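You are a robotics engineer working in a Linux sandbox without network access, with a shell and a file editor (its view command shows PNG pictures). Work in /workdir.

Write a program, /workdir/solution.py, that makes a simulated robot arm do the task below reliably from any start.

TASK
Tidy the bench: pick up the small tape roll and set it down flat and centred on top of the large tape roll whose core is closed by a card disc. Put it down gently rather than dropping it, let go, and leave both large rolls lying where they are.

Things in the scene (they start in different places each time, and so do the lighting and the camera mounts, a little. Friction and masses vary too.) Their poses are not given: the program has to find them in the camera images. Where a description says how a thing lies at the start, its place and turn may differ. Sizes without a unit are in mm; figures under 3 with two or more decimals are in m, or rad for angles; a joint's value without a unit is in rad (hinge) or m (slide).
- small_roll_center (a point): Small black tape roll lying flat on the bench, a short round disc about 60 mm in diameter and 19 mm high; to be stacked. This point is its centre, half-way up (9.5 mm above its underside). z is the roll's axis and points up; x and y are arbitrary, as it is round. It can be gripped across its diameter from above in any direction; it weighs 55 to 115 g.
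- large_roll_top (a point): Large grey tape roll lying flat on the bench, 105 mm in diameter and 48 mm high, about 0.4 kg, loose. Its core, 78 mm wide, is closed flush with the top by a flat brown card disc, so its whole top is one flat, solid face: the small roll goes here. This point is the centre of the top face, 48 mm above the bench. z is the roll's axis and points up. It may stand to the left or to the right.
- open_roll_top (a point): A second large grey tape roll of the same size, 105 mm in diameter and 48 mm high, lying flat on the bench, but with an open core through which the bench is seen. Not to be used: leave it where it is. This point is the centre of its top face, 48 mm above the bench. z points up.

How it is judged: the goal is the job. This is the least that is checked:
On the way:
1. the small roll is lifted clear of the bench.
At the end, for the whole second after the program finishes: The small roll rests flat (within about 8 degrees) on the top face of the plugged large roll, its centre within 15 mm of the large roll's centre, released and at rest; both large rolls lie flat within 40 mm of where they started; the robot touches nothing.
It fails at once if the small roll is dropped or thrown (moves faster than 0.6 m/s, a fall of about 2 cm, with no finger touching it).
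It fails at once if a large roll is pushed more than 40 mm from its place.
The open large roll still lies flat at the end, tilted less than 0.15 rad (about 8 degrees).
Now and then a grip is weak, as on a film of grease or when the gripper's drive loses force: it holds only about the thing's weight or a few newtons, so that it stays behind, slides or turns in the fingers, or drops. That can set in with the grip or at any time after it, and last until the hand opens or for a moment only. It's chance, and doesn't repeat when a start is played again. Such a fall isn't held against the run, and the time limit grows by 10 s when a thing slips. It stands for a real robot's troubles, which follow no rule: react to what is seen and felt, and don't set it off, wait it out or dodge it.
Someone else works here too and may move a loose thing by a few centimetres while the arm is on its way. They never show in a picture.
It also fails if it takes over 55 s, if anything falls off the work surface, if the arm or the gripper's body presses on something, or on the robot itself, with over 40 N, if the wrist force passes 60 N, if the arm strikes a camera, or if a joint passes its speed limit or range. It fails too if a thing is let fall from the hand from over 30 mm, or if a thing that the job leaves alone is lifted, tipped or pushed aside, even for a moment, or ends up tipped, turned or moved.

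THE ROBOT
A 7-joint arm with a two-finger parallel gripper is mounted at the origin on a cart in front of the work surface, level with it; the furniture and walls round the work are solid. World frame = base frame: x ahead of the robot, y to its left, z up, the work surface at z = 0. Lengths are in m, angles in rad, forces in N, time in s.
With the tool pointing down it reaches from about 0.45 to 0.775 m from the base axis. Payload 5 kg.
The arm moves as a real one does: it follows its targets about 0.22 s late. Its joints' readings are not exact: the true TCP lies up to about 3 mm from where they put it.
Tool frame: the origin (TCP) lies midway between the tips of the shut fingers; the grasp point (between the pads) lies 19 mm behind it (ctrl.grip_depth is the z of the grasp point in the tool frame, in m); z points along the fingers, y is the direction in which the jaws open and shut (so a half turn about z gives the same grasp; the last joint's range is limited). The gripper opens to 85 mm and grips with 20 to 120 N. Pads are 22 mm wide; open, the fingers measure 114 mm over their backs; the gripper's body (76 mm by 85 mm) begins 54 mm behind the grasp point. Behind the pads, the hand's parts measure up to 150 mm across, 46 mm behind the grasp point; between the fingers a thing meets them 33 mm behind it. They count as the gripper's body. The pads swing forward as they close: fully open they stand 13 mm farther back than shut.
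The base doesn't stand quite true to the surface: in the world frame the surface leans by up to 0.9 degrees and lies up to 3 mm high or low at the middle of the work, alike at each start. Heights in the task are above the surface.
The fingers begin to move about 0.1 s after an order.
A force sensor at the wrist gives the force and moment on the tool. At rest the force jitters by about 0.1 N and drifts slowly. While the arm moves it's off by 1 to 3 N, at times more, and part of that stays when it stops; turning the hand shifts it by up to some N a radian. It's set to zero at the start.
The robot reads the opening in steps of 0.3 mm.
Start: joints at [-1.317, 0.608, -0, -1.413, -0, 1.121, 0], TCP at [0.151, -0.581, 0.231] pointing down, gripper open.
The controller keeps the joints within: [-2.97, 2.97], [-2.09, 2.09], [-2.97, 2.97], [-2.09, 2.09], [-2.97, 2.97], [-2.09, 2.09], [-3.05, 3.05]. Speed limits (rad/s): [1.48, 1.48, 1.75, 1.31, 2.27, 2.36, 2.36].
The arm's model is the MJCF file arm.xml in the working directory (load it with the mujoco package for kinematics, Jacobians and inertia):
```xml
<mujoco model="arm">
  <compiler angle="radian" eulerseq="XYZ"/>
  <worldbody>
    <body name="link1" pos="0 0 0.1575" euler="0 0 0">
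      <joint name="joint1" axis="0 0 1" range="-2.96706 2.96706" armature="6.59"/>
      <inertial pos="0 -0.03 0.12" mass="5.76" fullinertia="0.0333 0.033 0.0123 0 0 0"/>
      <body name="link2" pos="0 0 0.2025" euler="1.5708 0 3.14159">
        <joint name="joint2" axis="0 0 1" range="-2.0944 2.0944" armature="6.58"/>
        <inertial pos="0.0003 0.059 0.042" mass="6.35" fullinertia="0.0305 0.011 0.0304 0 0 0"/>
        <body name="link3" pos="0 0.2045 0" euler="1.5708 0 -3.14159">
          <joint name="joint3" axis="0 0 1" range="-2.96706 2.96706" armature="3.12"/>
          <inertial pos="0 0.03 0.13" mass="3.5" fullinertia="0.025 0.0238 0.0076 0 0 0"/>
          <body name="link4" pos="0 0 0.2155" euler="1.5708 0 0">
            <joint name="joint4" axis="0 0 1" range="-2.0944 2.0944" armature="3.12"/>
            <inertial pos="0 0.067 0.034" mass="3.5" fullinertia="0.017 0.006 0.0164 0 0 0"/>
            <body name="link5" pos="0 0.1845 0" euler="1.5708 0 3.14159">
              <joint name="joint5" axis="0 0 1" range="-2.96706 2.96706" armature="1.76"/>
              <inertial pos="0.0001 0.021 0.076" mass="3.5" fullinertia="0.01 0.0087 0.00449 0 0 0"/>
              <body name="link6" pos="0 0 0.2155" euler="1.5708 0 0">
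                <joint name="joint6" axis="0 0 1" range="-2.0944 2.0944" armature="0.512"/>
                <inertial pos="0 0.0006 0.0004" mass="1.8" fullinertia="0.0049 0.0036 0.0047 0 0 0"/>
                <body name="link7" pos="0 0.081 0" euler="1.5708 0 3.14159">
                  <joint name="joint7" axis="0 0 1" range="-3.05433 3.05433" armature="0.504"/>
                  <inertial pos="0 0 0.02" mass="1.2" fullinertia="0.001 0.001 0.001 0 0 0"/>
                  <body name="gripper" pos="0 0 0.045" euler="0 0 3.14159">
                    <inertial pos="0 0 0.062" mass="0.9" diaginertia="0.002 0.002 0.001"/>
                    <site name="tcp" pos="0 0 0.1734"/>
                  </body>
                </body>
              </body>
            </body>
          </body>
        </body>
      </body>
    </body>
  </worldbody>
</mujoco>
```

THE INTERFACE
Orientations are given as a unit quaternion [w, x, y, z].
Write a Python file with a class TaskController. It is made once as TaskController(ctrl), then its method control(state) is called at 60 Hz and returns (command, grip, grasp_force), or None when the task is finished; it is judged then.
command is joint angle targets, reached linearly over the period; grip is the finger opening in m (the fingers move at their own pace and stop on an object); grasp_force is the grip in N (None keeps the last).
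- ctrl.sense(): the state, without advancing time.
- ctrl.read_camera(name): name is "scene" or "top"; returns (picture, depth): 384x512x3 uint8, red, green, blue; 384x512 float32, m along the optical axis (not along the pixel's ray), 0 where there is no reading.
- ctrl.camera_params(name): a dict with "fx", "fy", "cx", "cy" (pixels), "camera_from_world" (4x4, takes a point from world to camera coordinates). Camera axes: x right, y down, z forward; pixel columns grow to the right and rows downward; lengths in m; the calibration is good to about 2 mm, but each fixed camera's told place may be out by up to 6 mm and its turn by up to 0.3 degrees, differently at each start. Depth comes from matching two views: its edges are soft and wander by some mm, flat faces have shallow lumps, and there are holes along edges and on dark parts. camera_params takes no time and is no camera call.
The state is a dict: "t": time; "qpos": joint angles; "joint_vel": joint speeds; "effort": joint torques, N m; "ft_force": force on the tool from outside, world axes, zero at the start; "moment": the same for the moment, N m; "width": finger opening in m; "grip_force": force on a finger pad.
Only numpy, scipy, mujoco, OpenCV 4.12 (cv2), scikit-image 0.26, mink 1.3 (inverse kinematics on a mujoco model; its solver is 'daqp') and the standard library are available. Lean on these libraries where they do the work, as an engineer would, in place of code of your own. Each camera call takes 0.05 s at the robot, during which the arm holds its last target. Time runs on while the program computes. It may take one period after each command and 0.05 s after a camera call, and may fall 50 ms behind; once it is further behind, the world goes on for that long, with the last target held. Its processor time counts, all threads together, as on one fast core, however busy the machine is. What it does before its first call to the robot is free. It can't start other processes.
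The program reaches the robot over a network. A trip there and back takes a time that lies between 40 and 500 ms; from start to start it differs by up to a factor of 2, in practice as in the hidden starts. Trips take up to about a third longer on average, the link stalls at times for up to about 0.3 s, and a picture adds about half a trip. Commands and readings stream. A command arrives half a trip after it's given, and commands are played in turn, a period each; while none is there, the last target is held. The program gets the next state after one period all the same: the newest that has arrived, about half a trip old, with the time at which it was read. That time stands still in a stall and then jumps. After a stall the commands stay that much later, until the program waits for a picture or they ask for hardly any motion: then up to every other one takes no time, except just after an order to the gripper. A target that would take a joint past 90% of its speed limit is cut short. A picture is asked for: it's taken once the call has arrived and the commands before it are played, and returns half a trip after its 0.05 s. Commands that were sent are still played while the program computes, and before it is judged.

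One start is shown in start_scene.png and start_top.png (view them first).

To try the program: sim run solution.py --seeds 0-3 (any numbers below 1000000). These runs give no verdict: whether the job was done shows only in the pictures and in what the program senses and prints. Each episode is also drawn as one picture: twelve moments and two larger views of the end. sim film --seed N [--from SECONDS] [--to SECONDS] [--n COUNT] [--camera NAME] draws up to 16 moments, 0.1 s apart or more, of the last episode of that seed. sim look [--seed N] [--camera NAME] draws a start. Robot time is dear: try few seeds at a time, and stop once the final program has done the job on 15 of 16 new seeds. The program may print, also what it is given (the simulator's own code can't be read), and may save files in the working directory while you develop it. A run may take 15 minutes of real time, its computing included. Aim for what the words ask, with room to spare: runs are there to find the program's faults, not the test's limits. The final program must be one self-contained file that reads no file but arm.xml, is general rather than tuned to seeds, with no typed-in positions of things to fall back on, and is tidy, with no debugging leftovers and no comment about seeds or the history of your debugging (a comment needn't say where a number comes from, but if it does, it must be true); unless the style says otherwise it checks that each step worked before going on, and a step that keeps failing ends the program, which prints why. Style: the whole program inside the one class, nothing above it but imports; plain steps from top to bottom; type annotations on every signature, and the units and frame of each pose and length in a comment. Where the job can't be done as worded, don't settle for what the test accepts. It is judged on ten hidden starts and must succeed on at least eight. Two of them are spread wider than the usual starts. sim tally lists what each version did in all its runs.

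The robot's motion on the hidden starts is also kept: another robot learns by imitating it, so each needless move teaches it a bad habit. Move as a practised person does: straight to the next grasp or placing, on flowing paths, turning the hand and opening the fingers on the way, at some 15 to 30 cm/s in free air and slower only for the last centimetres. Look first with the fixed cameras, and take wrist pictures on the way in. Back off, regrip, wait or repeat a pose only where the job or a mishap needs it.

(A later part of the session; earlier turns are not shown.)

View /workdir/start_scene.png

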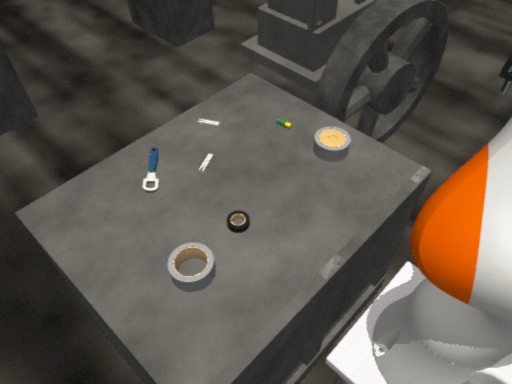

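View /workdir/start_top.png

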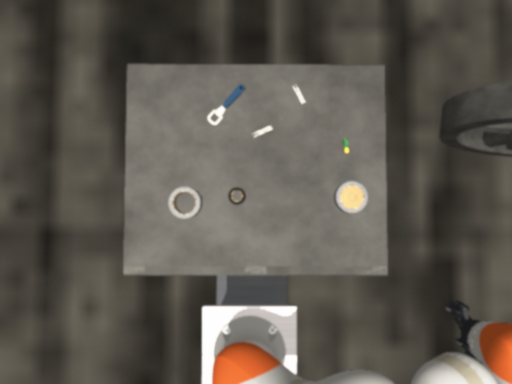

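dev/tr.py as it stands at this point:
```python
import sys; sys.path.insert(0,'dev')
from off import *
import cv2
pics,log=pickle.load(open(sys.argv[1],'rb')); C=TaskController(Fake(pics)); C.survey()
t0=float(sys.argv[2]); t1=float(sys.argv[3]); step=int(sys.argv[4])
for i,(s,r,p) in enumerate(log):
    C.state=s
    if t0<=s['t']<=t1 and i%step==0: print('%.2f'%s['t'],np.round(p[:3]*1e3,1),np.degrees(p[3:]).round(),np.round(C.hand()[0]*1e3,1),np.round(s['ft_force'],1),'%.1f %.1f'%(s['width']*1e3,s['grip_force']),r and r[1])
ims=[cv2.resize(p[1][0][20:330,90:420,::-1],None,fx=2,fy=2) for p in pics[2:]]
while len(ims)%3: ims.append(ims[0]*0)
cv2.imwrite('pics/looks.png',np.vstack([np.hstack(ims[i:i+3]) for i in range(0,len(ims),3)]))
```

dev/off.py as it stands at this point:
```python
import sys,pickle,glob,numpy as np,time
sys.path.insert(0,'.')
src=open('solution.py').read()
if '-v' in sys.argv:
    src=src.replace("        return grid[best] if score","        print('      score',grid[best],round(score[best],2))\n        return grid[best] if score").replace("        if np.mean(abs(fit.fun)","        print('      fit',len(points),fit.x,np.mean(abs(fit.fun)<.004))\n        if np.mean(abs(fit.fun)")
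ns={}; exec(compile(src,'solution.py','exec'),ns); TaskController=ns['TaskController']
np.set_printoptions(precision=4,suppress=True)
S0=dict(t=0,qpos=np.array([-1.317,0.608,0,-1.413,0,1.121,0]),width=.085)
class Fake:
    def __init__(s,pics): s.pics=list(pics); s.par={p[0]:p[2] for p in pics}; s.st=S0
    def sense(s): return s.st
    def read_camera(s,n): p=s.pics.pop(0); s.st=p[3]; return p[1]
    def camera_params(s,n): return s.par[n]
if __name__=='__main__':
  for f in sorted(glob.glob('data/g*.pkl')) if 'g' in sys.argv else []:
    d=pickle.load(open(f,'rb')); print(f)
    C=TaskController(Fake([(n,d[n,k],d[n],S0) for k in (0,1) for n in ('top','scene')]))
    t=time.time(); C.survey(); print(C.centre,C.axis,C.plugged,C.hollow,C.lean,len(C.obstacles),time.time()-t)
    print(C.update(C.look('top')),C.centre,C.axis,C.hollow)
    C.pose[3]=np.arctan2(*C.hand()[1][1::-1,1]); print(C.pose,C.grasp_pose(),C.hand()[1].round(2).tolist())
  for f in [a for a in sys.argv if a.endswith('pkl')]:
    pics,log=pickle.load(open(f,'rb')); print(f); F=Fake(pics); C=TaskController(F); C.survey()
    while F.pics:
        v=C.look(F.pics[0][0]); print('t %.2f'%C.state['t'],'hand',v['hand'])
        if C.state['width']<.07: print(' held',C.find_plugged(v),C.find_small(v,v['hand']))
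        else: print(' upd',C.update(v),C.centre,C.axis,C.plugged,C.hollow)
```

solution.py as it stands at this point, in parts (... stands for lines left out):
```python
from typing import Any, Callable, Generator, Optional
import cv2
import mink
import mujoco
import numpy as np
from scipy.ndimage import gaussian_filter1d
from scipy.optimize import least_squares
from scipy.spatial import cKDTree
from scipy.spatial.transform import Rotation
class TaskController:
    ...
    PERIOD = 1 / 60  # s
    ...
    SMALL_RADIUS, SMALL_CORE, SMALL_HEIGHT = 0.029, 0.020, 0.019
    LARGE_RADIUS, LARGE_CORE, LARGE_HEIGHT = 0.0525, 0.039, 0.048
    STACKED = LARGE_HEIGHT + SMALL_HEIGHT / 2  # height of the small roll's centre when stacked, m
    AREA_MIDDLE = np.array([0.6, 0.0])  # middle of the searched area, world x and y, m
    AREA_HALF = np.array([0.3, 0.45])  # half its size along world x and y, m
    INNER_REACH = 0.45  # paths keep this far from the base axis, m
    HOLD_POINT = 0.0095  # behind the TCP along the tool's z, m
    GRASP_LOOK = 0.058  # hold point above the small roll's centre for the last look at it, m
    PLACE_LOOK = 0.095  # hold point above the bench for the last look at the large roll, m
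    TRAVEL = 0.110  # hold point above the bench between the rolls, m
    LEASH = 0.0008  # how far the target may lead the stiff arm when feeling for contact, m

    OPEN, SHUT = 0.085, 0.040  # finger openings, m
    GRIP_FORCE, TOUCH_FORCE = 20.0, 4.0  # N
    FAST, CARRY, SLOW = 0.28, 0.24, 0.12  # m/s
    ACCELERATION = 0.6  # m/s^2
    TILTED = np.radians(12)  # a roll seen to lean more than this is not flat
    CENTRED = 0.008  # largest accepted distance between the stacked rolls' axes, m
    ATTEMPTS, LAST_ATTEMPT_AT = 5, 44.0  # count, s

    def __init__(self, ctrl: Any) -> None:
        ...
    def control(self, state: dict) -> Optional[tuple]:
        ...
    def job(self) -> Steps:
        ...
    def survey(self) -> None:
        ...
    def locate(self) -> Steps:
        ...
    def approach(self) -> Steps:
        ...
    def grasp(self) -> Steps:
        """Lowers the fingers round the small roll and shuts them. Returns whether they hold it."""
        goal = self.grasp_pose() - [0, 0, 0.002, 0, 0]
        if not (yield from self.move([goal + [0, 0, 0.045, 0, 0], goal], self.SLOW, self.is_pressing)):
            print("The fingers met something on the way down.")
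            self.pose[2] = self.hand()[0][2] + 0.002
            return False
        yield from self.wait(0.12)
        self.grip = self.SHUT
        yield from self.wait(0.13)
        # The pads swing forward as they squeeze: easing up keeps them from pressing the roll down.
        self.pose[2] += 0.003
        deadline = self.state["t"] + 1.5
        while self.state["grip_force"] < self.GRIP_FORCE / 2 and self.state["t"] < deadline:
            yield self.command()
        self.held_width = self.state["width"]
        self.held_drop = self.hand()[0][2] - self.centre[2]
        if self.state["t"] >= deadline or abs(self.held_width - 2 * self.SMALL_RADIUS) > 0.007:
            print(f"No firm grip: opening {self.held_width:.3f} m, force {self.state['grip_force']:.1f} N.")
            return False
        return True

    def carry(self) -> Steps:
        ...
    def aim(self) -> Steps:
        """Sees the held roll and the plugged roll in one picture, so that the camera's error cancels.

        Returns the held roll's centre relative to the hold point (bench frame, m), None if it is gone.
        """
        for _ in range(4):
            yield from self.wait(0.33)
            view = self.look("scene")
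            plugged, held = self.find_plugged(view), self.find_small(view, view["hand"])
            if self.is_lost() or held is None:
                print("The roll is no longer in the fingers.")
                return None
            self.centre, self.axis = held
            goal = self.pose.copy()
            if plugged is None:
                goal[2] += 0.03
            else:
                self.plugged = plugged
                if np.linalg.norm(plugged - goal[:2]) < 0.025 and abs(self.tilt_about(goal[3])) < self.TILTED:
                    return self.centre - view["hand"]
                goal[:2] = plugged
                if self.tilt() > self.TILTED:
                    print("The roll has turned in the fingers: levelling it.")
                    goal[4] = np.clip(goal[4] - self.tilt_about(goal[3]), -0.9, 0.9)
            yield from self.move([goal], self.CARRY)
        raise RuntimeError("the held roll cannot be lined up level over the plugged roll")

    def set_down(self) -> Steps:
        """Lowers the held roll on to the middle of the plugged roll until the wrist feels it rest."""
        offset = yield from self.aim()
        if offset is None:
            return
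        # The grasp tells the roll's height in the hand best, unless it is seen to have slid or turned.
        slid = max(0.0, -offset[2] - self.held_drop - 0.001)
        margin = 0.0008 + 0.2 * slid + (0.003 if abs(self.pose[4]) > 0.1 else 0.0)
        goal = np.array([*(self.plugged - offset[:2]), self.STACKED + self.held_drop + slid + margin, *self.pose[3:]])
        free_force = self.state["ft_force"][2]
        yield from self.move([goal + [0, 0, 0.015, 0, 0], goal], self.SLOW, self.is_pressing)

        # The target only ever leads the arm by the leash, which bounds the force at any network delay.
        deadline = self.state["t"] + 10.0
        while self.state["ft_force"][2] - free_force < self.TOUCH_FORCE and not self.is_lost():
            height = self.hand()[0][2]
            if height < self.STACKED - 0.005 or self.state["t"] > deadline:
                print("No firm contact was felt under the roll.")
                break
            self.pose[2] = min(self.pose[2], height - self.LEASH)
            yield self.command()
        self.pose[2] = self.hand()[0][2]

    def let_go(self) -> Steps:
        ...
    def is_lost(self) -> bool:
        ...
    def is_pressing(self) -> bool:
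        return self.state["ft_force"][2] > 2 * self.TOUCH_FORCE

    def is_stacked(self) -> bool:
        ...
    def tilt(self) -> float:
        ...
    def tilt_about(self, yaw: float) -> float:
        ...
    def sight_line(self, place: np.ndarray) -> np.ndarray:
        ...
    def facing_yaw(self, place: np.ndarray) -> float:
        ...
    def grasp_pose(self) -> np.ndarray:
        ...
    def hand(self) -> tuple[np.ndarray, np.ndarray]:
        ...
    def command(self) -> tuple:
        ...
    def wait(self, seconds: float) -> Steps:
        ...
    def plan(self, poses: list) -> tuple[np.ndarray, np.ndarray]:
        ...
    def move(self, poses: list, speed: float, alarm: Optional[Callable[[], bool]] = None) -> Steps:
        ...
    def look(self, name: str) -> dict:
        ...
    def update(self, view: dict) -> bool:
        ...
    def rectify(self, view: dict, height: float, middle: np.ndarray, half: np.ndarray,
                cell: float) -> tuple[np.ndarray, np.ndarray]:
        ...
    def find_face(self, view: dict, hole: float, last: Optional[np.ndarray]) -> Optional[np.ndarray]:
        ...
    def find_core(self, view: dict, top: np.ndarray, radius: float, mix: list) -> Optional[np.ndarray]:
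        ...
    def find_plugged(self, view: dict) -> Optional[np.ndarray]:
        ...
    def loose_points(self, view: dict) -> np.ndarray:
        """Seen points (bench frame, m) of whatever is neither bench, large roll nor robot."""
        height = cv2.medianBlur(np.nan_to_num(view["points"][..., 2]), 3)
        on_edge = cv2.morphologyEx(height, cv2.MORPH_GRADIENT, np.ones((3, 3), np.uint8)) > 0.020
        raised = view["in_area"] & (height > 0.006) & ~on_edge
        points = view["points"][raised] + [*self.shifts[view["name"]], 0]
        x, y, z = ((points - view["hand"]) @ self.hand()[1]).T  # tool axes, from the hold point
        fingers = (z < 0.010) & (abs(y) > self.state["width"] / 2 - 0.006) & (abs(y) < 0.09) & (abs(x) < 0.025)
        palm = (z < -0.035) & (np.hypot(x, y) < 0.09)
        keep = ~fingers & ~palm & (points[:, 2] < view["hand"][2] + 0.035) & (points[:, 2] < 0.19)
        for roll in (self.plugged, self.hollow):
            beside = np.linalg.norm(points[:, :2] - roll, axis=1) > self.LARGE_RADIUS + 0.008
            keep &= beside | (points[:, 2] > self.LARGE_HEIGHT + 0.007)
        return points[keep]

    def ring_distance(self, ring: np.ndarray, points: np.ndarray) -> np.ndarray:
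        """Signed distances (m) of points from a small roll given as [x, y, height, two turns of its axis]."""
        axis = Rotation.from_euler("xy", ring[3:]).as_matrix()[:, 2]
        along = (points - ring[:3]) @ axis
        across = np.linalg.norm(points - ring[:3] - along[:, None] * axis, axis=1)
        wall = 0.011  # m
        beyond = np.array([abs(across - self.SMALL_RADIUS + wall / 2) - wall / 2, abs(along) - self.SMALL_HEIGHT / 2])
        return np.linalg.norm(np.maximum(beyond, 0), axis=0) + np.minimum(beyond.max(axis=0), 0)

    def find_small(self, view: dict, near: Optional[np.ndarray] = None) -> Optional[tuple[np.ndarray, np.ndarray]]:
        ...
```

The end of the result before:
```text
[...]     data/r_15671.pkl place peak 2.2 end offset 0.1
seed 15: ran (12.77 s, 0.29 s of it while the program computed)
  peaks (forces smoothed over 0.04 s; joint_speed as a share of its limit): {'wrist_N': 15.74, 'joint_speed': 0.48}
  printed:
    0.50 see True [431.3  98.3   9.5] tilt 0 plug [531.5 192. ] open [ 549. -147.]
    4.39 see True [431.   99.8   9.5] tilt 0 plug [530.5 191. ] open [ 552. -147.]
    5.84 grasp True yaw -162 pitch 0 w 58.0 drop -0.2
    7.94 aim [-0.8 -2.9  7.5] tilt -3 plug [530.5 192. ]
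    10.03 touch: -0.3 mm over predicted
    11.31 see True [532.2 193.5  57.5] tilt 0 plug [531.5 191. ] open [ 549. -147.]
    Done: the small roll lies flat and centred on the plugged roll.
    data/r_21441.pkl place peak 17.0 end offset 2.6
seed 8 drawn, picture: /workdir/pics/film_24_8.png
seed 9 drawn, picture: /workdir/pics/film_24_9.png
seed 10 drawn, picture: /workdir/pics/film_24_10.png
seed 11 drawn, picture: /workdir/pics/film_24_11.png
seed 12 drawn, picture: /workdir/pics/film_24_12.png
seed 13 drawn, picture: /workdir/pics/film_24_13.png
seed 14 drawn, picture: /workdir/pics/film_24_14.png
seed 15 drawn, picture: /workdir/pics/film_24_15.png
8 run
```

```bash
cd /workdir; python3 dev/tr.py data/r_28336.pkl 5.9 12.8 14; echo;  python3 dev/tr.py data/r_15671.pkl 5.2 12.2 14; echo; python3 dev/tr.py data/r_14583.pkl 5.5 11 14; echo; python3 dev/tr.py data/r_37542.pkl 7 11 20; python3 dev/off.py data/r*.pkl -v | grep -B1 -E "held"|grep -v '^--'
```

View /workdir/pics/looks.png

```text
6.07 [534.9 187.5  10.5] [-123.    0.] [534.8 187.4   9.2] [ 0.3 -0.3 -0.8] 74.0 0.0 0.04
6.30 [534.9 187.5  16.5] [-123.    0.] [534.9 187.4  10. ] [ 0.6 -0.1 -0.5] 57.7 21.6 0.04
6.53 [534.9 187.5  52.7] [-123.    0.] [534.8 187.4  11.2] [ 0.4 -0.3 -1.5] 58.0 15.9 0.04
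6.76 [545.1 185.6 105.4] [-123.    0.] [534.8 187.5  25.8] [ 0.8  0.8 -2. ] 58.0 14.4 0.04
7.01 [599.6 175.9 110. ] [-123.    0.] [536.6 187.4  70.5] [-0.6  1.  -0.3] 58.0 14.4 0.04
7.23 [645.7 167.7 105.4] [-123.    0.] [564.4 182.9 101.8] [-0.9  0.1 -0.4] 58.0 14.4 0.04
7.45 [655.5 166.   95. ] [-123.    0.] [610.  175.  108.2] [ 0.7  0.2 -0.4] 58.0 14.4 0.04
7.70 [655.5 166.   95. ] [-123.    0.] [645.9 168.  100.6] [ 1.3  0.1 -1.2] 58.0 14.4 0.04
8.28 [655.3 165.8  85.8] [-123.    0.] [655.4 166.   95. ] [ 0.5 -0.1 -0.6] 58.0 14.4 0.04
8.50 [655.1 165.6  60.8] [-123.    0.] [655.5 166.   92.9] [ 0.3  0.2 -0. ] 58.0 14.4 0.04
8.73 [655.1 165.6  58.2] [-123.    0.] [655.3 165.7  75.5] [ 0.6  0.9 -0.8] 58.0 14.4 0.04
8.97 [655.1 165.6  58.2] [-123.    0.] [655.  165.6  61.1] [ 1.   0.1 -1.1] 58.0 14.4 0.04
9.20 [655.1 165.6  57.8] [-123.    0.] [655.  165.6  58.6] [ 0.7 -0.  -0.8] 58.0 14.4 0.04
9.41 [655.1 165.6  57.4] [-123.    0.] [655.  165.5  58.2] [ 0.8  0.1 -0.6] 58.0 14.4 0.04
9.67 [655.1 165.6  56.8] [-123.    0.] [655.  165.6  57.6] [ 0.6  0.1 -0.8] 58.0 14.4 0.04
9.89 [655.1 165.6  56.4] [-123.    0.] [655.  165.6  57.2] [ 0.6  0.2 -0.7] 58.0 14.4 0.04
10.12 [655.1 165.6  56. ] [-123.    0.] [655.1 165.6  56.8] [ 0.2 -0.1  1.6] 58.0 14.4 0.04
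10.35 [655.1 165.6  55.6] [-123.    0.] [655.1 165.5  56.4] [ 0.5 -0.2  1.6] 58.0 14.4 0.04
10.60 [655.1 165.6  55.1] [-123.    0.] [655.1 165.5  55.9] [ 0.5 -0.2  1.7] 58.0 14.4 0.04
10.79 [655.1 165.6  54.7] [-123.    0.] [655.1 165.6  55.5] [ 0.5 -0.2  1.7] 58.0 14.4 0.04
11.02 [655.1 165.6  54.3] [-123.    0.] [655.1 165.5  55.1] [ 0.6 -0.   1.6] 58.0 14.4 0.04
11.29 [655.1 165.6  53.8] [-123.    0.] [655.1 165.5  54.6] [ 0.5 -0.1  1.5] 58.0 14.4 0.04
11.53 [655.1 165.6  53.6] [-123.    0.] [655.1 165.5  54.4] [ 0.5 -0.1  1.5] 58.0 14.4 0.04
11.76 [655.1 165.6  53.1] [-123.    0.] [655.1 165.6  53.9] [ 0.5 -0.1  1.5] 58.2 14.4 0.04
11.99 [655.1 165.6  52.7] [-123.    0.] [655.1 165.5  53.5] [ 0.5 -0.2  1.4] 58.2 14.4 0.04
12.22 [655.1 165.6  52.3] [-123.    0.] [655.1 165.6  53.1] [ 0.4 -0.2  1.5] 58.2 14.4 0.04
12.46 [655.1 165.6  51.8] [-123.    0.] [655.1 165.6  52.6] [ 0.6 -0.2  1.6] 58.2 14.4 0.04
12.70 [655.1 165.6  52.5] [-123.    0.] [655.1 165.6  52.2] [ 0.6 -0.3  1.6] 58.2 14.4 0.085

5.42 [601.8  40.2  15.2] [-129.    0.] [601.8  40.2   9.9] [-0.  -0.1 -1. ] 57.7 21.5 0.04
5.65 [601.8  40.2  49. ] [-129.    0.] [601.7  40.2  11.9] [ 0.1  0.1 -2. ] 57.7 21.5 0.04
5.88 [602.7  47.4 102.9] [-129.    0.] [601.8  40.2  31.3] [-0.3  0.8 -2.3] 57.7 21.5 0.04
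6.13 [609.3 101.4 110. ] [-128.    0.] [602.8  43.5  79. ] [-0.  -1.5  0.1] 57.7 21.5 0.04
6.35 [616.1 156.8 110. ] [-126.    0.] [607.   75.5 103.9] [-1.6 -0.4  0.2] 57.7 21.5 0.04
6.58 [623.  212.2 110. ] [-125.    0.] [613.3 126.9 109.1] [ 0.1 -0.1 -0.1] 57.7 21.5 0.04
6.82 [629.8 267.6 110. ] [-124.    0.] [620.  180.4 109.9] [-0.3 -0.5 -2. ] 57.7 21.5 0.04
7.07 [635.8 316.9 107. ] [-123.    0.] [627.4 239.5 110. ] [-0.1 -0.1 -1.2] 57.7 20.7 0.04
7.28 [637.5 330.5  95. ] [-122.    0.] [633.3 287.5 109.3] [-0.  0. -0.] 57.7 20.7 0.04
7.53 [637.5 330.5  95. ] [-122.    0.] [636.7 322.1  99.9] [-0.3  1.1 -1.4] 57.7 20.7 0.04
8.04 [637.2 329.3  87.6] [-122.    0.] [637.5 330.4  95. ] [ 0.1  0.1 -0.7] 57.7 20.7 0.04
8.28 [636.5 326.9  62. ] [-122.    0.] [637.4 329.9  90.9] [0.2 0.3 0.4] 57.7 20.7 0.04
8.52 [636.5 326.9  58.2] [-122.    0.] [636.8 327.6  71.6] [ 0.3 -0.  -1.2] 57.7 20.7 0.04
8.74 [636.5 326.9  58.2] [-122.    0.] [636.5 327.   60.6] [ 0.3  0.2 -0.8] 57.7 20.7 0.04
8.97 [636.5 326.9  57.7] [-122.    0.] [636.5 326.9  58.5] [-0.1  0.3 -0.7] 57.7 20.7 0.04
9.19 [636.5 326.9  57.2] [-122.    0.] [636.5 326.9  58. ] [-0.   0.3 -0.7] 57.7 20.7 0.04
9.40 [636.5 326.9  56.7] [-122.    0.] [636.5 326.9  57.5] [-0.2  0.1 -0.7] 57.7 20.7 0.04
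9.67 [636.5 326.9  56.2] [-122.    0.] [636.5 326.9  57. ] [-0.2 -0.   1.4] 57.7 20.7 0.04
9.92 [636.5 326.9  55.7] [-122.    0.] [636.6 326.9  56.5] [-0.4  0.   2. ] 57.7 20.7 0.04
10.12 [636.5 326.9  55.3] [-122.    0.] [636.6 326.9  56.1] [-0.2  0.1  2.1] 57.7 20.7 0.04
10.38 [636.5 326.9  54.8] [-122.    0.] [636.6 326.9  55.6] [-0.3  0.1  2.2] 57.7 20.7 0.04
10.59 [636.5 326.9  54.3] [-122.    0.] [636.6 326.9  55.1] [-0.1  0.   2.2] 58.0 20.7 0.04
10.83 [636.5 326.9  53.9] [-122.    0.] [636.6 327.   54.7] [-0.2  0.1  2.1] 58.0 20.7 0.04
11.08 [636.5 326.9  53.3] [-122.    0.] [636.6 327.   54.1] [-0.2  0.3  2.2] 58.0 20.7 0.04
11.31 [636.5 326.9  52.9] [-122.    0.] [636.6 327.   53.7] [-0.1  0.1  2. ] 58.0 20.7 0.04
11.54 [636.5 326.9  52.4] [-122.    0.] [636.6 327.   53.2] [-0.2 -0.   1.9] 58.0 20.7 0.04
11.78 [636.5 326.9  52. ] [-122.    0.] [636.6 327.   52.8] [-0.  -0.1  1.9] 58.0 20.7 0.04
12.02 [636.5 326.9  52.5] [-122.    0.] [636.6 327.   52.3] [-0.2  0.   1.9] 58.0 20.7 0.085

5.71 [498.5  89.2  12.2] [-132.    0.] [498.6  89.2   9.7] [ 0.5 -0.1 -1. ] 57.7 21.7 0.04
5.94 [498.5  89.2  39. ] [-132.    0.] [498.5  89.2  10.8] [ 0.3  0.2 -1.3] 57.7 21.7 0.04
6.17 [498.8  87.3  92.4] [-132.    0.] [498.5  89.2  24.9] [ 0.6  0.7 -2.1] 57.7 21.7 0.04
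6.41 [505.2  39.8 110. ] [-132.    0.] [499.1  88.6  65.3] [ 0.7  1.3 -0.5] 57.7 21.7 0.04
6.63 [512.7 -15.6 110. ] [-132.    0.] [502.5  66.3 100.2] [-0.1  0.9  0.2] 57.7 21.7 0.04
6.78 [520.2 -71.1 110. ] [-132.    0.] [506.6  36.  107.1] [ 1.2 -0.1 -0.9] 57.7 21.7 0.04
7.09 [ 527.7 -126.6  110. ] [-132.    0.] [514.5 -24.9 109.8] [ 0.   0.4 -1.6] 57.7 24.8 0.04
7.34 [ 535.3 -182.1  110. ] [-132.    0.] [520.9 -70.9 110. ] [ 0.5 -0.2 -0.7] 57.7 24.8 0.04
7.54 [ 542.8 -237.6  110. ] [-132.    0.] [ 527.3 -116.6  110. ] [ 0.3  0.1 -0. ] 57.7 24.8 0.04
7.80 [ 548.8 -282.5  104.5] [-132.    0.] [ 535.7 -177.7  110. ] [ 0.3  0.8 -0.3] 57.7 24.8 0.04
8.03 [ 550. -291.   95.] [-132.    0.] [ 543.2 -232.9  109.9] [ 0.6 -0.6 -0.3] 57.7 24.8 0.04
8.28 [ 550. -291.   95.] [-132.    0.] [ 548.5 -275.9  103.2] [-0.1 -0.6 -0.9] 57.7 24.8 0.04
8.72 [ 550.2 -293.4   84.3] [-132.    0.] [ 549.9 -290.6   95.2] [ 0.4 -0.2 -0.7] 57.7 24.8 0.04
8.96 [ 550.3 -295.1   62.7] [-132.    0.] [ 550.2 -292.2   89.6] [-0.3 -0.1 -0.6] 57.7 24.8 0.04
9.18 [ 550.3 -295.1   62.2] [-132.    0.] [ 550.3 -294.4   72.9] [ 0.2 -0.  -1.4] 57.7 24.8 0.04
9.43 [ 550.3 -295.1   62.2] [-132.    0.] [ 550.3 -295.    63.8] [ 0.2  0.  -1.3] 57.7 24.8 0.04
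9.66 [ 550.3 -295.1   61.6] [-132.    0.] [ 550.3 -295.    62.4] [ 0.3 -0.1 -1. ] 57.7 24.8 0.04
9.90 [ 550.3 -295.1   61. ] [-132.    0.] [ 550.3 -295.    61.8] [ 0.5 -0.  -0.9] 57.7 24.8 0.04
10.12 [ 550.3 -295.1   60.5] [-132.    0.] [ 550.3 -295.    61.3] [ 0.5 -0.  -0.8] 57.7 24.8 0.04
10.37 [ 550.3 -295.1   59.9] [-132.    0.] [ 550.3 -295.    60.7] [ 0.4  0.  -0.9] 57.7 24.8 0.04
10.59 [ 550.3 -295.1   59.4] [-132.    0.] [ 550.3 -295.1   60.2] [ 0.4 -0.2 -0.8] 57.7 24.8 0.04
10.82 [ 550.3 -295.1   59.8] [-132.    0.] [ 550.4 -295.1   59.8] [-0.5  0.6  6. ] 57.7 25.4 0.085

7.18 [ 497.1 -245.4  109.3] [-137.    0.] [ 476.3 -120.3  110. ] [ 0.1 -0.2 -1.7] 57.7 21.6 0.04
7.52 [ 501.5 -270.5   95. ] [-137.    0.] [ 490.2 -199.   110. ] [-0.3 -0.5  0.1] 57.7 21.6 0.04
8.12 [ 501.5 -270.5   95. ] [-137.   -0.] [ 501.3 -269.3   95.7] [-0.2  0.1 -0.7] 57.7 21.6 0.04
8.44 [ 501.9 -270.9   95. ] [-137.   -5.] [ 501.5 -270.4   95. ] [-0.2  0.2 -0.3] 57.7 21.6 0.04
8.80 [ 502.4 -271.4   95. ] [-137.  -12.] [ 501.8 -271.    94.7] [-0.7 -0.5 -1.1] 57.7 21.6 0.04
9.13 [ 502.5 -271.5   95. ] [-137.  -12.] [ 502.4 -271.5   94.8] [ 0.3 -0.5 -0.9] 57.7 21.6 0.04
9.69 [ 502.4 -271.4   95. ] [-137.  -11.] [ 502.5 -271.5   95. ] [-0.2 -0.4 -1.2] 57.7 21.6 0.04
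10.03 [ 501.8 -270.8   95. ] [-137.   -3.] [ 502.4 -271.4   94.9] [-0.2 -0.2 -1.2] 57.7 21.6 0.04
10.35 [ 501.5 -270.5   95. ] [-137.    1.] [ 501.8 -271.    94.7] [-0.2  0.  -0.9] 57.7 21.6 0.04
10.91 [ 501.5 -270.6   94.5] [-137.    1.] [ 501.5 -270.5   95. ] [-0.1 -0.2 -0.5] 57.7 21.6 0.04
      score [ 0.5504 -0.2875] 0.88
 held [ 0.551 -0.293] (array([ 0.5504, -0.2875,  0.0916]), array([-0.0017, -0.037 ,  0.9993]))
      fit 247 [ 0.6384  0.3335  0.1023 -0.3327  0.2606] 0.902834008097166
 held [0.6375 0.3305] (array([0.6384, 0.3335, 0.1023]), array([0.2436, 0.3266, 0.9132]))
      score [ 0.5586 -0.18  ] 0.87
 held [ 0.555 -0.184] (array([ 0.5586, -0.18  ,  0.0959]), array([ 0.0876, -0.0413,  0.9953]))
      fit 230 [ 0.5286  0.1871  0.1035  0.3618 -0.3647] 0.8739130434782608
 held [0.5305 0.192 ] (array([0.5286, 0.1871, 0.1035]), array([-0.3336, -0.354 ,  0.8737]))
      score [0.6538 0.1763] 0.9
 held [0.652 0.175] (array([0.6538, 0.1763, 0.094 ]), array([0.0138, 0.0385, 0.9992]))
      score [ 0.5764 -0.2793] 0.85
 held [ 0.583 -0.286] (array([ 0.5764, -0.2793,  0.0953]), array([0.0566, 0.103 , 0.9931]))
      score [0.5228 0.1407] 0.9
 held [0.521  0.1435] (array([0.5228, 0.1407, 0.0937]), array([ 0.0078, -0.0307,  0.9995]))
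      score [ 0.6181 -0.1394] 0.88
 held [ 0.6215 -0.143 ] (array([ 0.6181, -0.1394,  0.0935]), array([ 0.014 , -0.0749,  0.9971]))
      score [0.6544 0.1655] 0.88
 held [0.6545 0.165 ] (array([0.6544, 0.1655, 0.0949]), array([ 0.0001, -0.0149,  0.9999]))
      score [0.6241 0.2231] 0.88
 held [0.6265 0.2275] (array([0.6241, 0.2231, 0.0916]), array([ 0.0432, -0.0036,  0.9991]))
      fit 147 [ 0.5017 -0.2614  0.0985 -0.1351 -0.1737] 0.9455782312925171
 held [ 0.5025 -0.2715] (array([ 0.5017, -0.2614,  0.0985]), array([-0.1712,  0.1347,  0.976 ]))
      fit 185 [ 0.4948 -0.2598  0.0951  0.1776  0.1477] 0.8054054054054054
 held [ 0.5015 -0.2705] (array([ 0.4948, -0.2598,  0.0951]), array([ 0.1449, -0.1767,  0.9736]))
      score [ 0.5014 -0.2675] 0.87
 held [ 0.5015 -0.2705] (array([ 0.5014, -0.2675,  0.0933]), array([ 0.0359, -0.0253,  0.999 ]))
      score [ 0.5103 -0.17  ] 0.87
 held [ 0.512 -0.174] (array([ 0.5103, -0.17  ,  0.0942]), array([-0.0105, -0.0444,  0.999 ]))
      score [ 0.5048 -0.131 ] 0.87
 held [ 0.5045 -0.1345] (array([ 0.5048, -0.131 ,  0.0951]), array([0.0257, 0.0195, 0.9995]))
      score [0.59   0.2309] 0.9
 held [0.5885 0.2355] (array([0.59  , 0.2309, 0.0928]), array([-0.0067, -0.0104,  0.9999]))
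```

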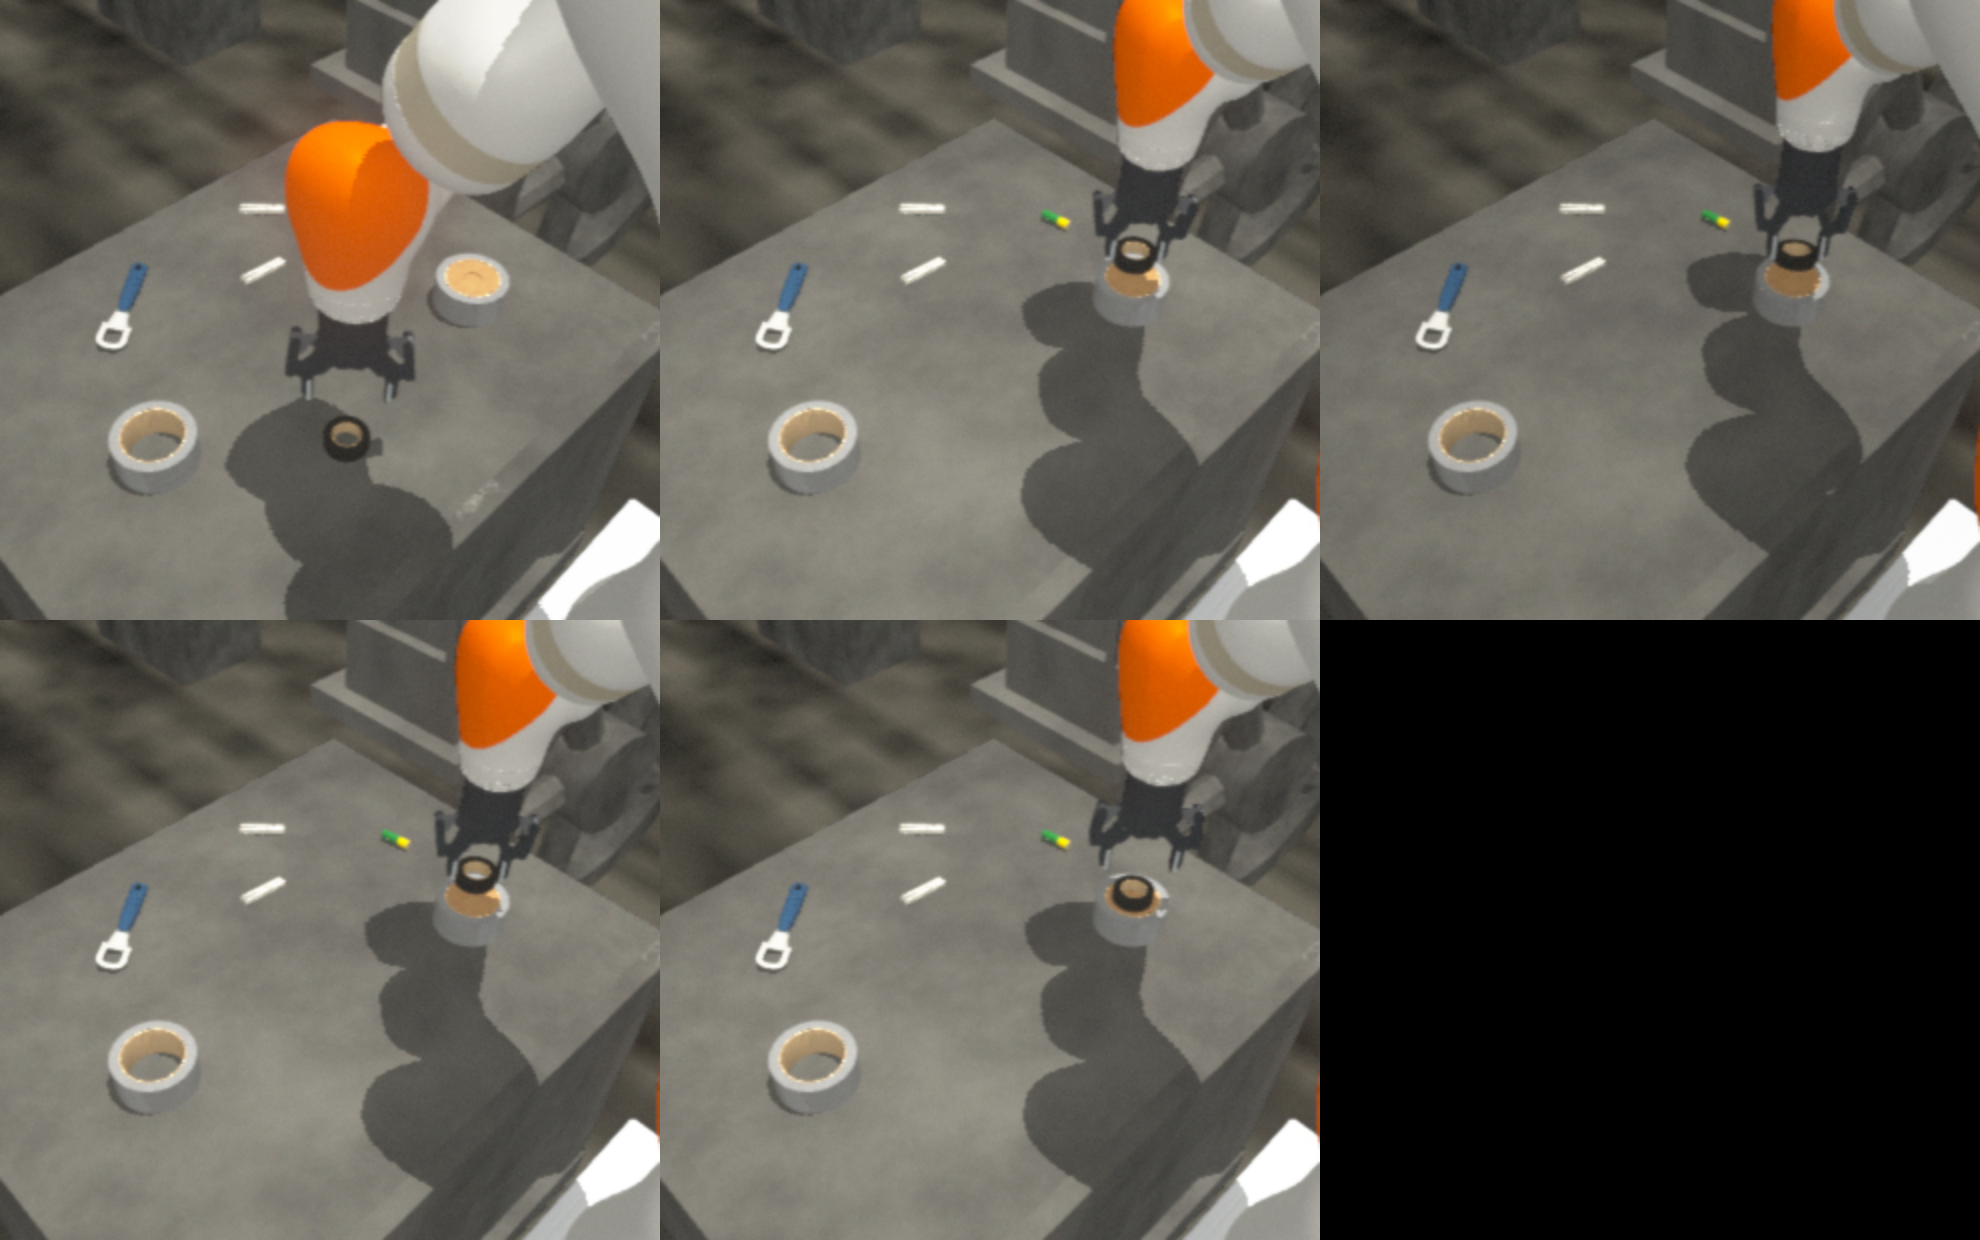

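```bash
cd /workdir; cat > dev/fit2.py <<'E'
import sys; sys.path.insert(0,'dev')
from off import *
import cv2
from scipy.optimize import least_squares
from scipy.spatial.transform import Rotation
np.set_printoptions(precision=1,suppress=True,linewidth=200)
data=[]
for f in sorted(glob.glob('data/r*.pkl')):
    pics,log=pickle.load(open(f,'rb')); F=Fake(pics); C=TaskController(F); C.survey(); C.update(C.look('scene')); v=C.look('scene')
    drop=1.8 if f[7:12] in('16403','27105','24123','25153','55475','48757') else 2.4 if '14583' in f else 0
    data.append((C,v,drop))
def fit(C,v,edge,half,fs):
    h=cv2.medianBlur(np.nan_to_num(v['points'][...,2]),3); e=cv2.morphologyEx(h,cv2.MORPH_GRADIENT,np.ones((3,3),np.uint8))>edge
    P=v['points'][~e&(h>.055)&v['in_area']]+[*C.shifts['scene'],0]
    R=C.hand()[1]; Q=(P-v['hand'])@R; c=np.zeros(3)
    def res(x,Q):
        n=np.array([np.sin(x[3]),0,np.cos(x[3])]); d=Q-x[:3]; a=d@n; r=np.linalg.norm(d-a[:,None]*n,axis=1)
        q=np.c_[abs(r-.0235)-.0055,abs(a)-.0095]
        return np.linalg.norm(np.maximum(q,0),axis=1)+np.minimum(q.max(1),0)
    x=np.zeros(4)
    for it in range(2):
        q=Q[(abs(Q[:,1]-x[1])<half)&(np.linalg.norm(Q-x[:3],axis=1)<.042)&(Q[:,2]>-.033)]
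        r=min([least_squares(res,[*x[:3],a],args=(q,),loss='cauchy',f_scale=fs,x_scale=[.03]*3+[1]) for a in (0,.8,-.8)],key=lambda r:r.cost); x=r.x
    return x[2]*1e3,np.degrees(x[3]),len(q),np.mean(abs(r.fun)<.004)*100
for edge in (.02,.04,1):
  for half in (.02,.025):
    o=np.array([np.array(fit(C,v,edge,half,.002))-[d,0,0,0] for C,v,d in data]); print(edge,half,'mean',o.mean(0),'sd',o.std(0),'min',o.min(0)); print('   ',o[:,0],'\n   ',o[:,1])
E
python3 dev/fit2.py
```

```text
0.02 0.02 mean [  0.8  -0.4 156.9  98.2] sd [ 1.2  1.9 42.6  1.6] min [-1.6 -5.4 82.  95. ]
    [ 2.1 -0.4  1.  -0.1  1.3 -1.6  0.7  0.   0.1  3.7  1.7  0.1  0.5  1.7] 
    [-1.1  2.6  1.5  0.   1.1 -0.1 -1.5 -5.4 -0.6 -2.1  2.1 -1.4 -0.7  0.1]
0.02 0.025 mean [  0.6  -0.3 190.   97.7] sd [ 1.2  2.7 52.2  1.2] min [ -1.4  -7.8 100.   95.7]
    [ 1.9  0.   0.6 -0.3  1.2 -1.4  0.4 -0.7  0.2  3.7  0.6 -0.1  0.3  1.6] 
    [-1.3  2.   2.  -0.1  1.1  0.9 -1.6 -7.8 -0.7 -2.1  4.6 -1.2 -0.4  0.1]
0.04 0.02 mean [  1.2  -0.  226.6  86.2] sd [ 1.2  1.9 61.9  3. ] min [ -0.3  -3.1 112.   79. ]
    [ 2.7 -0.3  1.   0.   1.9 -0.1  0.8  0.7  0.9  4.   2.   0.2  0.9  1.9] 
    [-1.   3.5  1.4  0.   1.1  3.3 -1.5 -3.1 -0.7 -2.5  1.  -0.9 -0.1 -0.5]
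0.04 0.025 mean [  1.    0.  270.2  85.9] sd [ 1.2  1.9 74.7  2.6] min [ -0.7  -3.4 123.   80.6]
    [ 2.5  0.1  0.7 -0.2  1.5 -0.7  0.5  0.4  0.7  4.   1.4  0.1  0.7  1.8] 
    [-1.5  2.8  1.9  0.   1.   3.  -1.3 -3.4 -0.5 -2.5  2.1 -0.8  0.1 -0.4]
1 0.02 mean [  1.4  -0.4 268.9  81.1] sd [ 1.1  1.6 61.6  2.7] min [  0.1  -2.9 167.   75.2]
    [2.8 0.2 1.5 0.1 2.  0.2 1.  0.8 1.  4.  2.1 0.8 0.9 2. ] 
    [-1.   1.8  0.5  0.2  0.7  2.9 -1.6 -2.9 -0.5 -2.5  0.5 -2.9 -0.  -0.8]
1 0.025 mean [  1.2  -0.3 322.1  80.8] sd [ 1.1  1.7 73.7  2.7] min [ -0.1  -2.8 192.   74. ]
    [ 2.5  0.2  1.1 -0.1  1.6 -0.1  0.6  0.8  0.8  4.   1.6  0.7  0.7  1.9] 
    [-0.8  1.9  0.9  0.3  0.9  3.1 -1.7 -2.8 -0.6 -2.5  1.4 -2.8  0.  -0.7]
```

```bash
cd /workdir; python3 - <<'E'
s=open('solution.py').read()
def R(a,b):
    global s
    assert s.count(a)==1,a
    s=s.replace(a,b)
R("""        on_edge = cv2.morphologyEx(height, cv2.MORPH_GRADIENT, np.ones((3, 3), np.uint8)) > 0.020
        raised = view["in_area"] & (height > 0.006) & ~on_edge
        points = view["points"][raised] +""","""        points = view["points"][view["in_area"] & (height > 0.006)] +""")
i=s.index("    def ring_distance")
s=s[:i]+'''    def ring_distance(self, ring: np.ndarray, hinges: np.ndarray, points: np.ndarray) -> np.ndarray:
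        """Signed distances (m) of points from a small roll given as [x, y, height, its turns about the hinges]."""
        axis = Rotation.from_rotvec(ring[3:] @ hinges).as_matrix()[:, 2]
        along = (points - ring[:3]) @ axis
        across = np.linalg.norm(points - ring[:3] - along[:, None] * axis, axis=1)
        wall = 0.011  # m
        beyond = np.array([abs(across - self.SMALL_RADIUS + wall / 2) - wall / 2, abs(along) - self.SMALL_HEIGHT / 2])
        return np.linalg.norm(np.maximum(beyond, 0), axis=0) + np.minimum(beyond.max(axis=0), 0)

    def find_small(self, view: dict, held: bool = False) -> Optional[tuple[np.ndarray, np.ndarray]]:
        """The small roll's centre (bench frame, m) and upward axis, lying anywhere or held in the fingers."""
        points = self.loose_points(view)
        hinges = np.eye(3)[:2]
        if held:
            points = points[np.linalg.norm(points - view["hand"], axis=1) < 0.045]
            hinges = np.array([[np.cos(self.pose[3]), np.sin(self.pose[3]), 0.0]])  # it turns only about the jaws

        # The densest cluster of raised points is the first guess for a ring fitted to the depth.
        raised = points[points[:, 2] > 0.012]
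        if len(raised) < 40:
            return None
        tree = cKDTree(raised)
        densest = raised[tree.query_ball_point(raised, 0.045, return_length=True).argmax()]
        guess = raised[tree.query_ball_point(densest, 0.055)].mean(axis=0) - [0, 0, 0.004]
        points = points[np.linalg.norm(points - guess, axis=1) < 0.042]
        if len(points) < 60:
            return None
        fits = [least_squares(self.ring_distance, [*guess, *turns], args=(hinges, points), loss="cauchy",
                              f_scale=0.002, x_scale=[0.03] * 3 + [1] * len(hinges), max_nfev=20, ftol=1e-4)
                for turns in (np.zeros(len(hinges)), *np.eye(len(hinges)), *-np.eye(len(hinges)))]
        fit = fits[np.argmin([each.cost for each in fits])]
        if np.mean(abs(fit.fun) < 0.004) < 0.55:
            return None
        centre, axis = fit.x[:3], Rotation.from_rotvec(fit.x[3:] @ hinges).as_matrix()[:, 2]
        axis *= np.sign(axis[2])

        # Lying flat, the bright edge of its core gives a sharper place than the depth does.
        if axis[2] > np.cos(self.TILTED):
            core = self.find_core(view, centre + [0, 0, self.SMALL_HEIGHT / 2], self.SMALL_CORE, [1, 0, 0])
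            if core is None:
                return None
            centre[:2] = core
        return centre, axis
'''
R('self.find_small(view, view["hand"])','self.find_small(view, held=True)')
R("    GRIP_FORCE, TOUCH_FORCE = 20.0, 4.0  # N\n","    GRIP_FORCE, TOUCH_FORCE, BUMP_FORCE = 20.0, 1.2, 8.0  # N\n")
R("2 * self.TOUCH_FORCE","self.BUMP_FORCE")
R("""        while self.state["ft_force"][2] - free_force < self.TOUCH_FORCE and not self.is_lost():
            height = self.hand()[0][2]
""","""        touches = 0
        while touches < 3 and not self.is_pressing() and not self.is_lost():
            height = self.hand()[0][2]
            # The wrist's reading is true enough for a light touch only once the arm has slowed to a creep.
            creeping = height < self.pose[2] + 2 * self.LEASH
            touches = touches + 1 if creeping and self.state["ft_force"][2] - free_force > self.TOUCH_FORCE else 0
""")
R("""        self.pose[2] = self.hand()[0][2]

    def let_go""","""        self.pose[2] = self.hand()[0][2]

    def let_go""")
open('solution.py','w').write(s)
E
sed -i "s/C.find_small(v,v\['hand'\]))/(lambda r:r and (((r[0]-v['hand'])*1e3).round(1),r[1].round(2)))(C.find_small(v,True)))/; s/        v=C.look(F.pics\[0\]\[0\]);/        v=C.look(F.pics[0][0]); C.pose[3]=np.arctan2(*C.hand()[1][1::-1,1]);/" dev/off.py; python3 dev/off.py data/r*.pkl | grep -E "held|False"
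cat > dev/inject.py <<'E'
exec(open('dev/wrap.py').read()); W=TaskController
import os
MODE=open('dev/mode').read().strip()
class TaskController(W):
    first=True
    def carry(s):
        if not s.first: return (yield from super().carry())
        s.first=False; p=s.pose.copy()
        if MODE=='behind':      # fingers let go at lift-off and shut on nothing
            s.grip=.07; yield from s.wait(.3); g=super().carry()
            for i in range(36): yield next(g)
            s.grip=s.SHUT; return (yield from g)
        if MODE=='turned':      # roll taken with a pitched hand, program not told
            s.grip=s.OPEN; yield from s.wait(.4); yield from s.move([p+[0,0,.002,0,.5]],.1); yield from s.wait(.6); s.grip=s.SHUT; yield from s.wait(.8)
            yield from s.move([p+[0,0,.03,0,.5],p+[0,0,.05,0,0]],.1)
            return (yield from super().carry())
        if MODE=='edge':        # roll left off-centre on the target
            r=yield from super().carry(); t=s.plugged+[.018,-.02]
            yield from s.move([[*t,s.STACKED+.003,*s.pose[3:]]],.1); yield from s.wait(.5); return False
E
for m in behind turned edge; do echo $m > dev/mode; case $m in behind) n=16;; turned) n=17;; edge) n=18;; esac; sim run dev/inject.py --seeds $n; done
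```

```text
 held [ 0.551 -0.293] (array([ 0.7,  1.5, -5.2]), array([ 0.01, -0.01,  1.  ]))
 held [0.6375 0.3305] (array([ 2. ,  3.9, -0.3]), array([-0.03,  0.02,  1.  ]))
 held [ 0.555 -0.184] (array([ 5.2, -0. , -3.3]), array([-0.  ,  0.01,  1.  ]))
 held [0.5305 0.192 ] (array([-0.7, -2.1, -0.1]), array([-0.,  0.,  1.]))
 held [0.652 0.175] (array([ 2.7,  1.7, -1.7]), array([-0.01,  0.01,  1.  ]))
 held [ 0.583 -0.286] (array([-3.7,  1.4, -2.5]), array([-0.02,  0.03,  1.  ]))
 held [0.521  0.1435] (array([ 2.9, -1.2, -2.6]), array([ 0.02, -0.02,  1.  ]))
 held [ 0.6215 -0.143 ] (array([-0.6,  0.2, -3. ]), array([ 0.03, -0.04,  1.  ]))
 held [0.6545 0.165 ] (array([-0.1, -0.7, -1.1]), array([ 0.01, -0.  ,  1.  ]))
 held [0.6265 0.2275] (array([-3.5, -4.7, -4.3]), array([ 0.03, -0.03,  1.  ]))
 held [ 0.5025 -0.2715] (array([ 1.1,  3. , -2.4]), array([-0.,  0.,  1.]))
 held [ 0.5015 -0.2705] (array([ 0.9,  5.8, -2.6]), array([ 0.16, -0.17,  0.97]))
 held [ 0.5015 -0.2705] (array([ 0.6,  2.4, -2.4]), array([-0.01,  0.01,  1.  ]))
 held [ 0.512 -0.174] (array([ 0.1,  1.7, -2.9]), array([ 0.03, -0.03,  1.  ]))
 held [ 0.5045 -0.1345] (array([ 0.2,  1.9, -0.9]), array([ 0., -0.,  1.]))
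 held [0.5885 0.2355] (array([ 0.8, -3.7, -3.8]), array([ 0.01, -0.  ,  1.  ]))
seed 16: ran (16.08 s, 0.2 s of it while the program computed)
  peaks (forces smoothed over 0.04 s; joint_speed as a share of its limit): {'wrist_N': 13.71, 'joint_speed': 0.37}; upsets: ['small_roll was moved 20 mm at 2.6 s']
  printed:
    0.40 see True [557.1 -97.5   9.5] tilt 0 plug [ 561.  -232.5] open [573. 216.]
    3.68 see True [ 577.2 -102.8    9.5] tilt 0 plug [ 560.  -233.5] open [573. 216.]
    4.98 grasp True yaw -137 pitch 0 w 58.0 drop -0.1
    The roll slipped out of the fingers.
    7.17 see True [ 575.4 -102.6    9.5] tilt 0 plug [ 561.  -232.5] open [573. 216.]
    8.58 see True [ 576.5 -103.4    9.5] tilt 0 plug [ 559.  -233.5] open [573. 216.]
    9.88 grasp True yaw -137 pitch 0 w 58.0 drop 0.4
    11.73 aim [ 0.5 -0.6 -1.2] tilt -3 plug [ 561.  -232.5]
    13.55 touch: -0.5 mm over predicted
    14.67 see True [ 559.2 -231.9   57.5] tilt 0 plug [ 561.  -231.5] open [573. 216.]
    Done: the small roll lies flat and centred on the plugged roll.
    data/r_31212.pkl place peak 14.7 end offset 1.9
seed 16 drawn, picture: /workdir/pics/film_25_16.png
1 run
seed 17: ran (30.28 s, 0.37 s of it while the program computed)
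  peaks (forces smoothed over 0.04 s; joint_speed as a share of its limit): {'wrist_N': 15.06, 'joint_speed': 0.62}
  printed:
    0.33 see True [464.8  59.6   9.5] tilt 0 plug [481.5 255.5] open [ 579. -225.]
    3.93 see True [465.4  58.7   9.5] tilt 0 plug [481.5 255.5] open [ 579. -225.]
    5.19 grasp True yaw -135 pitch 0 w 58.0 drop 0.1
    The roll has turned in the fingers: levelling it.
    The roll is no longer in the fingers.
    16.24 aim None tilt -28 plug [482.5 255.5]
    16.24 touch: 37.4 mm over predicted
    17.08 see True [461.2 264.6  80.3] tilt 87 plug [480.5 255.5] open [ 579. -225.]
    20.24 see True [483.9 262.5  57.5] tilt 0 plug [482.5 256.5] open [ 579. -225.]
    24.77 grasp True yaw -117 pitch 0 w 58.0 drop 0.2
    25.79 aim [ 0.7  2.7 -2.3] tilt 3 plug [479.5 256.5]
    27.77 touch: 0.1 mm over predicted
    28.84 see True [480.9 256.1  57.5] tilt 0 plug [482.5 255.5] open [ 579. -225.]
    Done: the small roll lies flat and centred on the plugged roll.
    data/r_17965.pkl place peak 16.6 end offset 1.7
seed 17 drawn, picture: /workdir/pics/film_26_17.png
1 run
seed 18: ran (18.17 s, 0.28 s of it while the program computed)
  peaks (forces smoothed over 0.04 s; joint_speed as a share of its limit): {'wrist_N': 11.69, 'joint_speed': 0.41}; upsets: ['small_roll was moved 35 mm at 3.3 s']
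  printed:
    0.44 see True [487.   12.3   9.5] tilt 0 plug [576.  315.5] open [ 570. -207.]
    4.10 see True [516.9  30.5   9.5] tilt 0 plug [576.  315.5] open [ 570. -207.]
    5.57 grasp True yaw -136 pitch 0 w 58.0 drop 0.2
    9.72 see True [597.4 296.6  57.5] tilt 0 plug [575.  315.5] open [ 570. -207.]
    11.34 grasp True yaw -110 pitch 0 w 58.0 drop 0.0
    12.43 aim [ 1.5  1.5 -3.5] tilt -1 plug [574.  316.5]
    15.49 touch: -0.1 mm over predicted
    16.73 see True [572.9 318.   57.5] tilt 0 plug [577.  315.5] open [ 570. -207.]
    Done: the small roll lies flat and centred on the plugged roll.
    data/r_13682.pkl place peak 12.4 end offset 4.8
seed 18 drawn, picture: /workdir/pics/film_27_18.png
1 run
```

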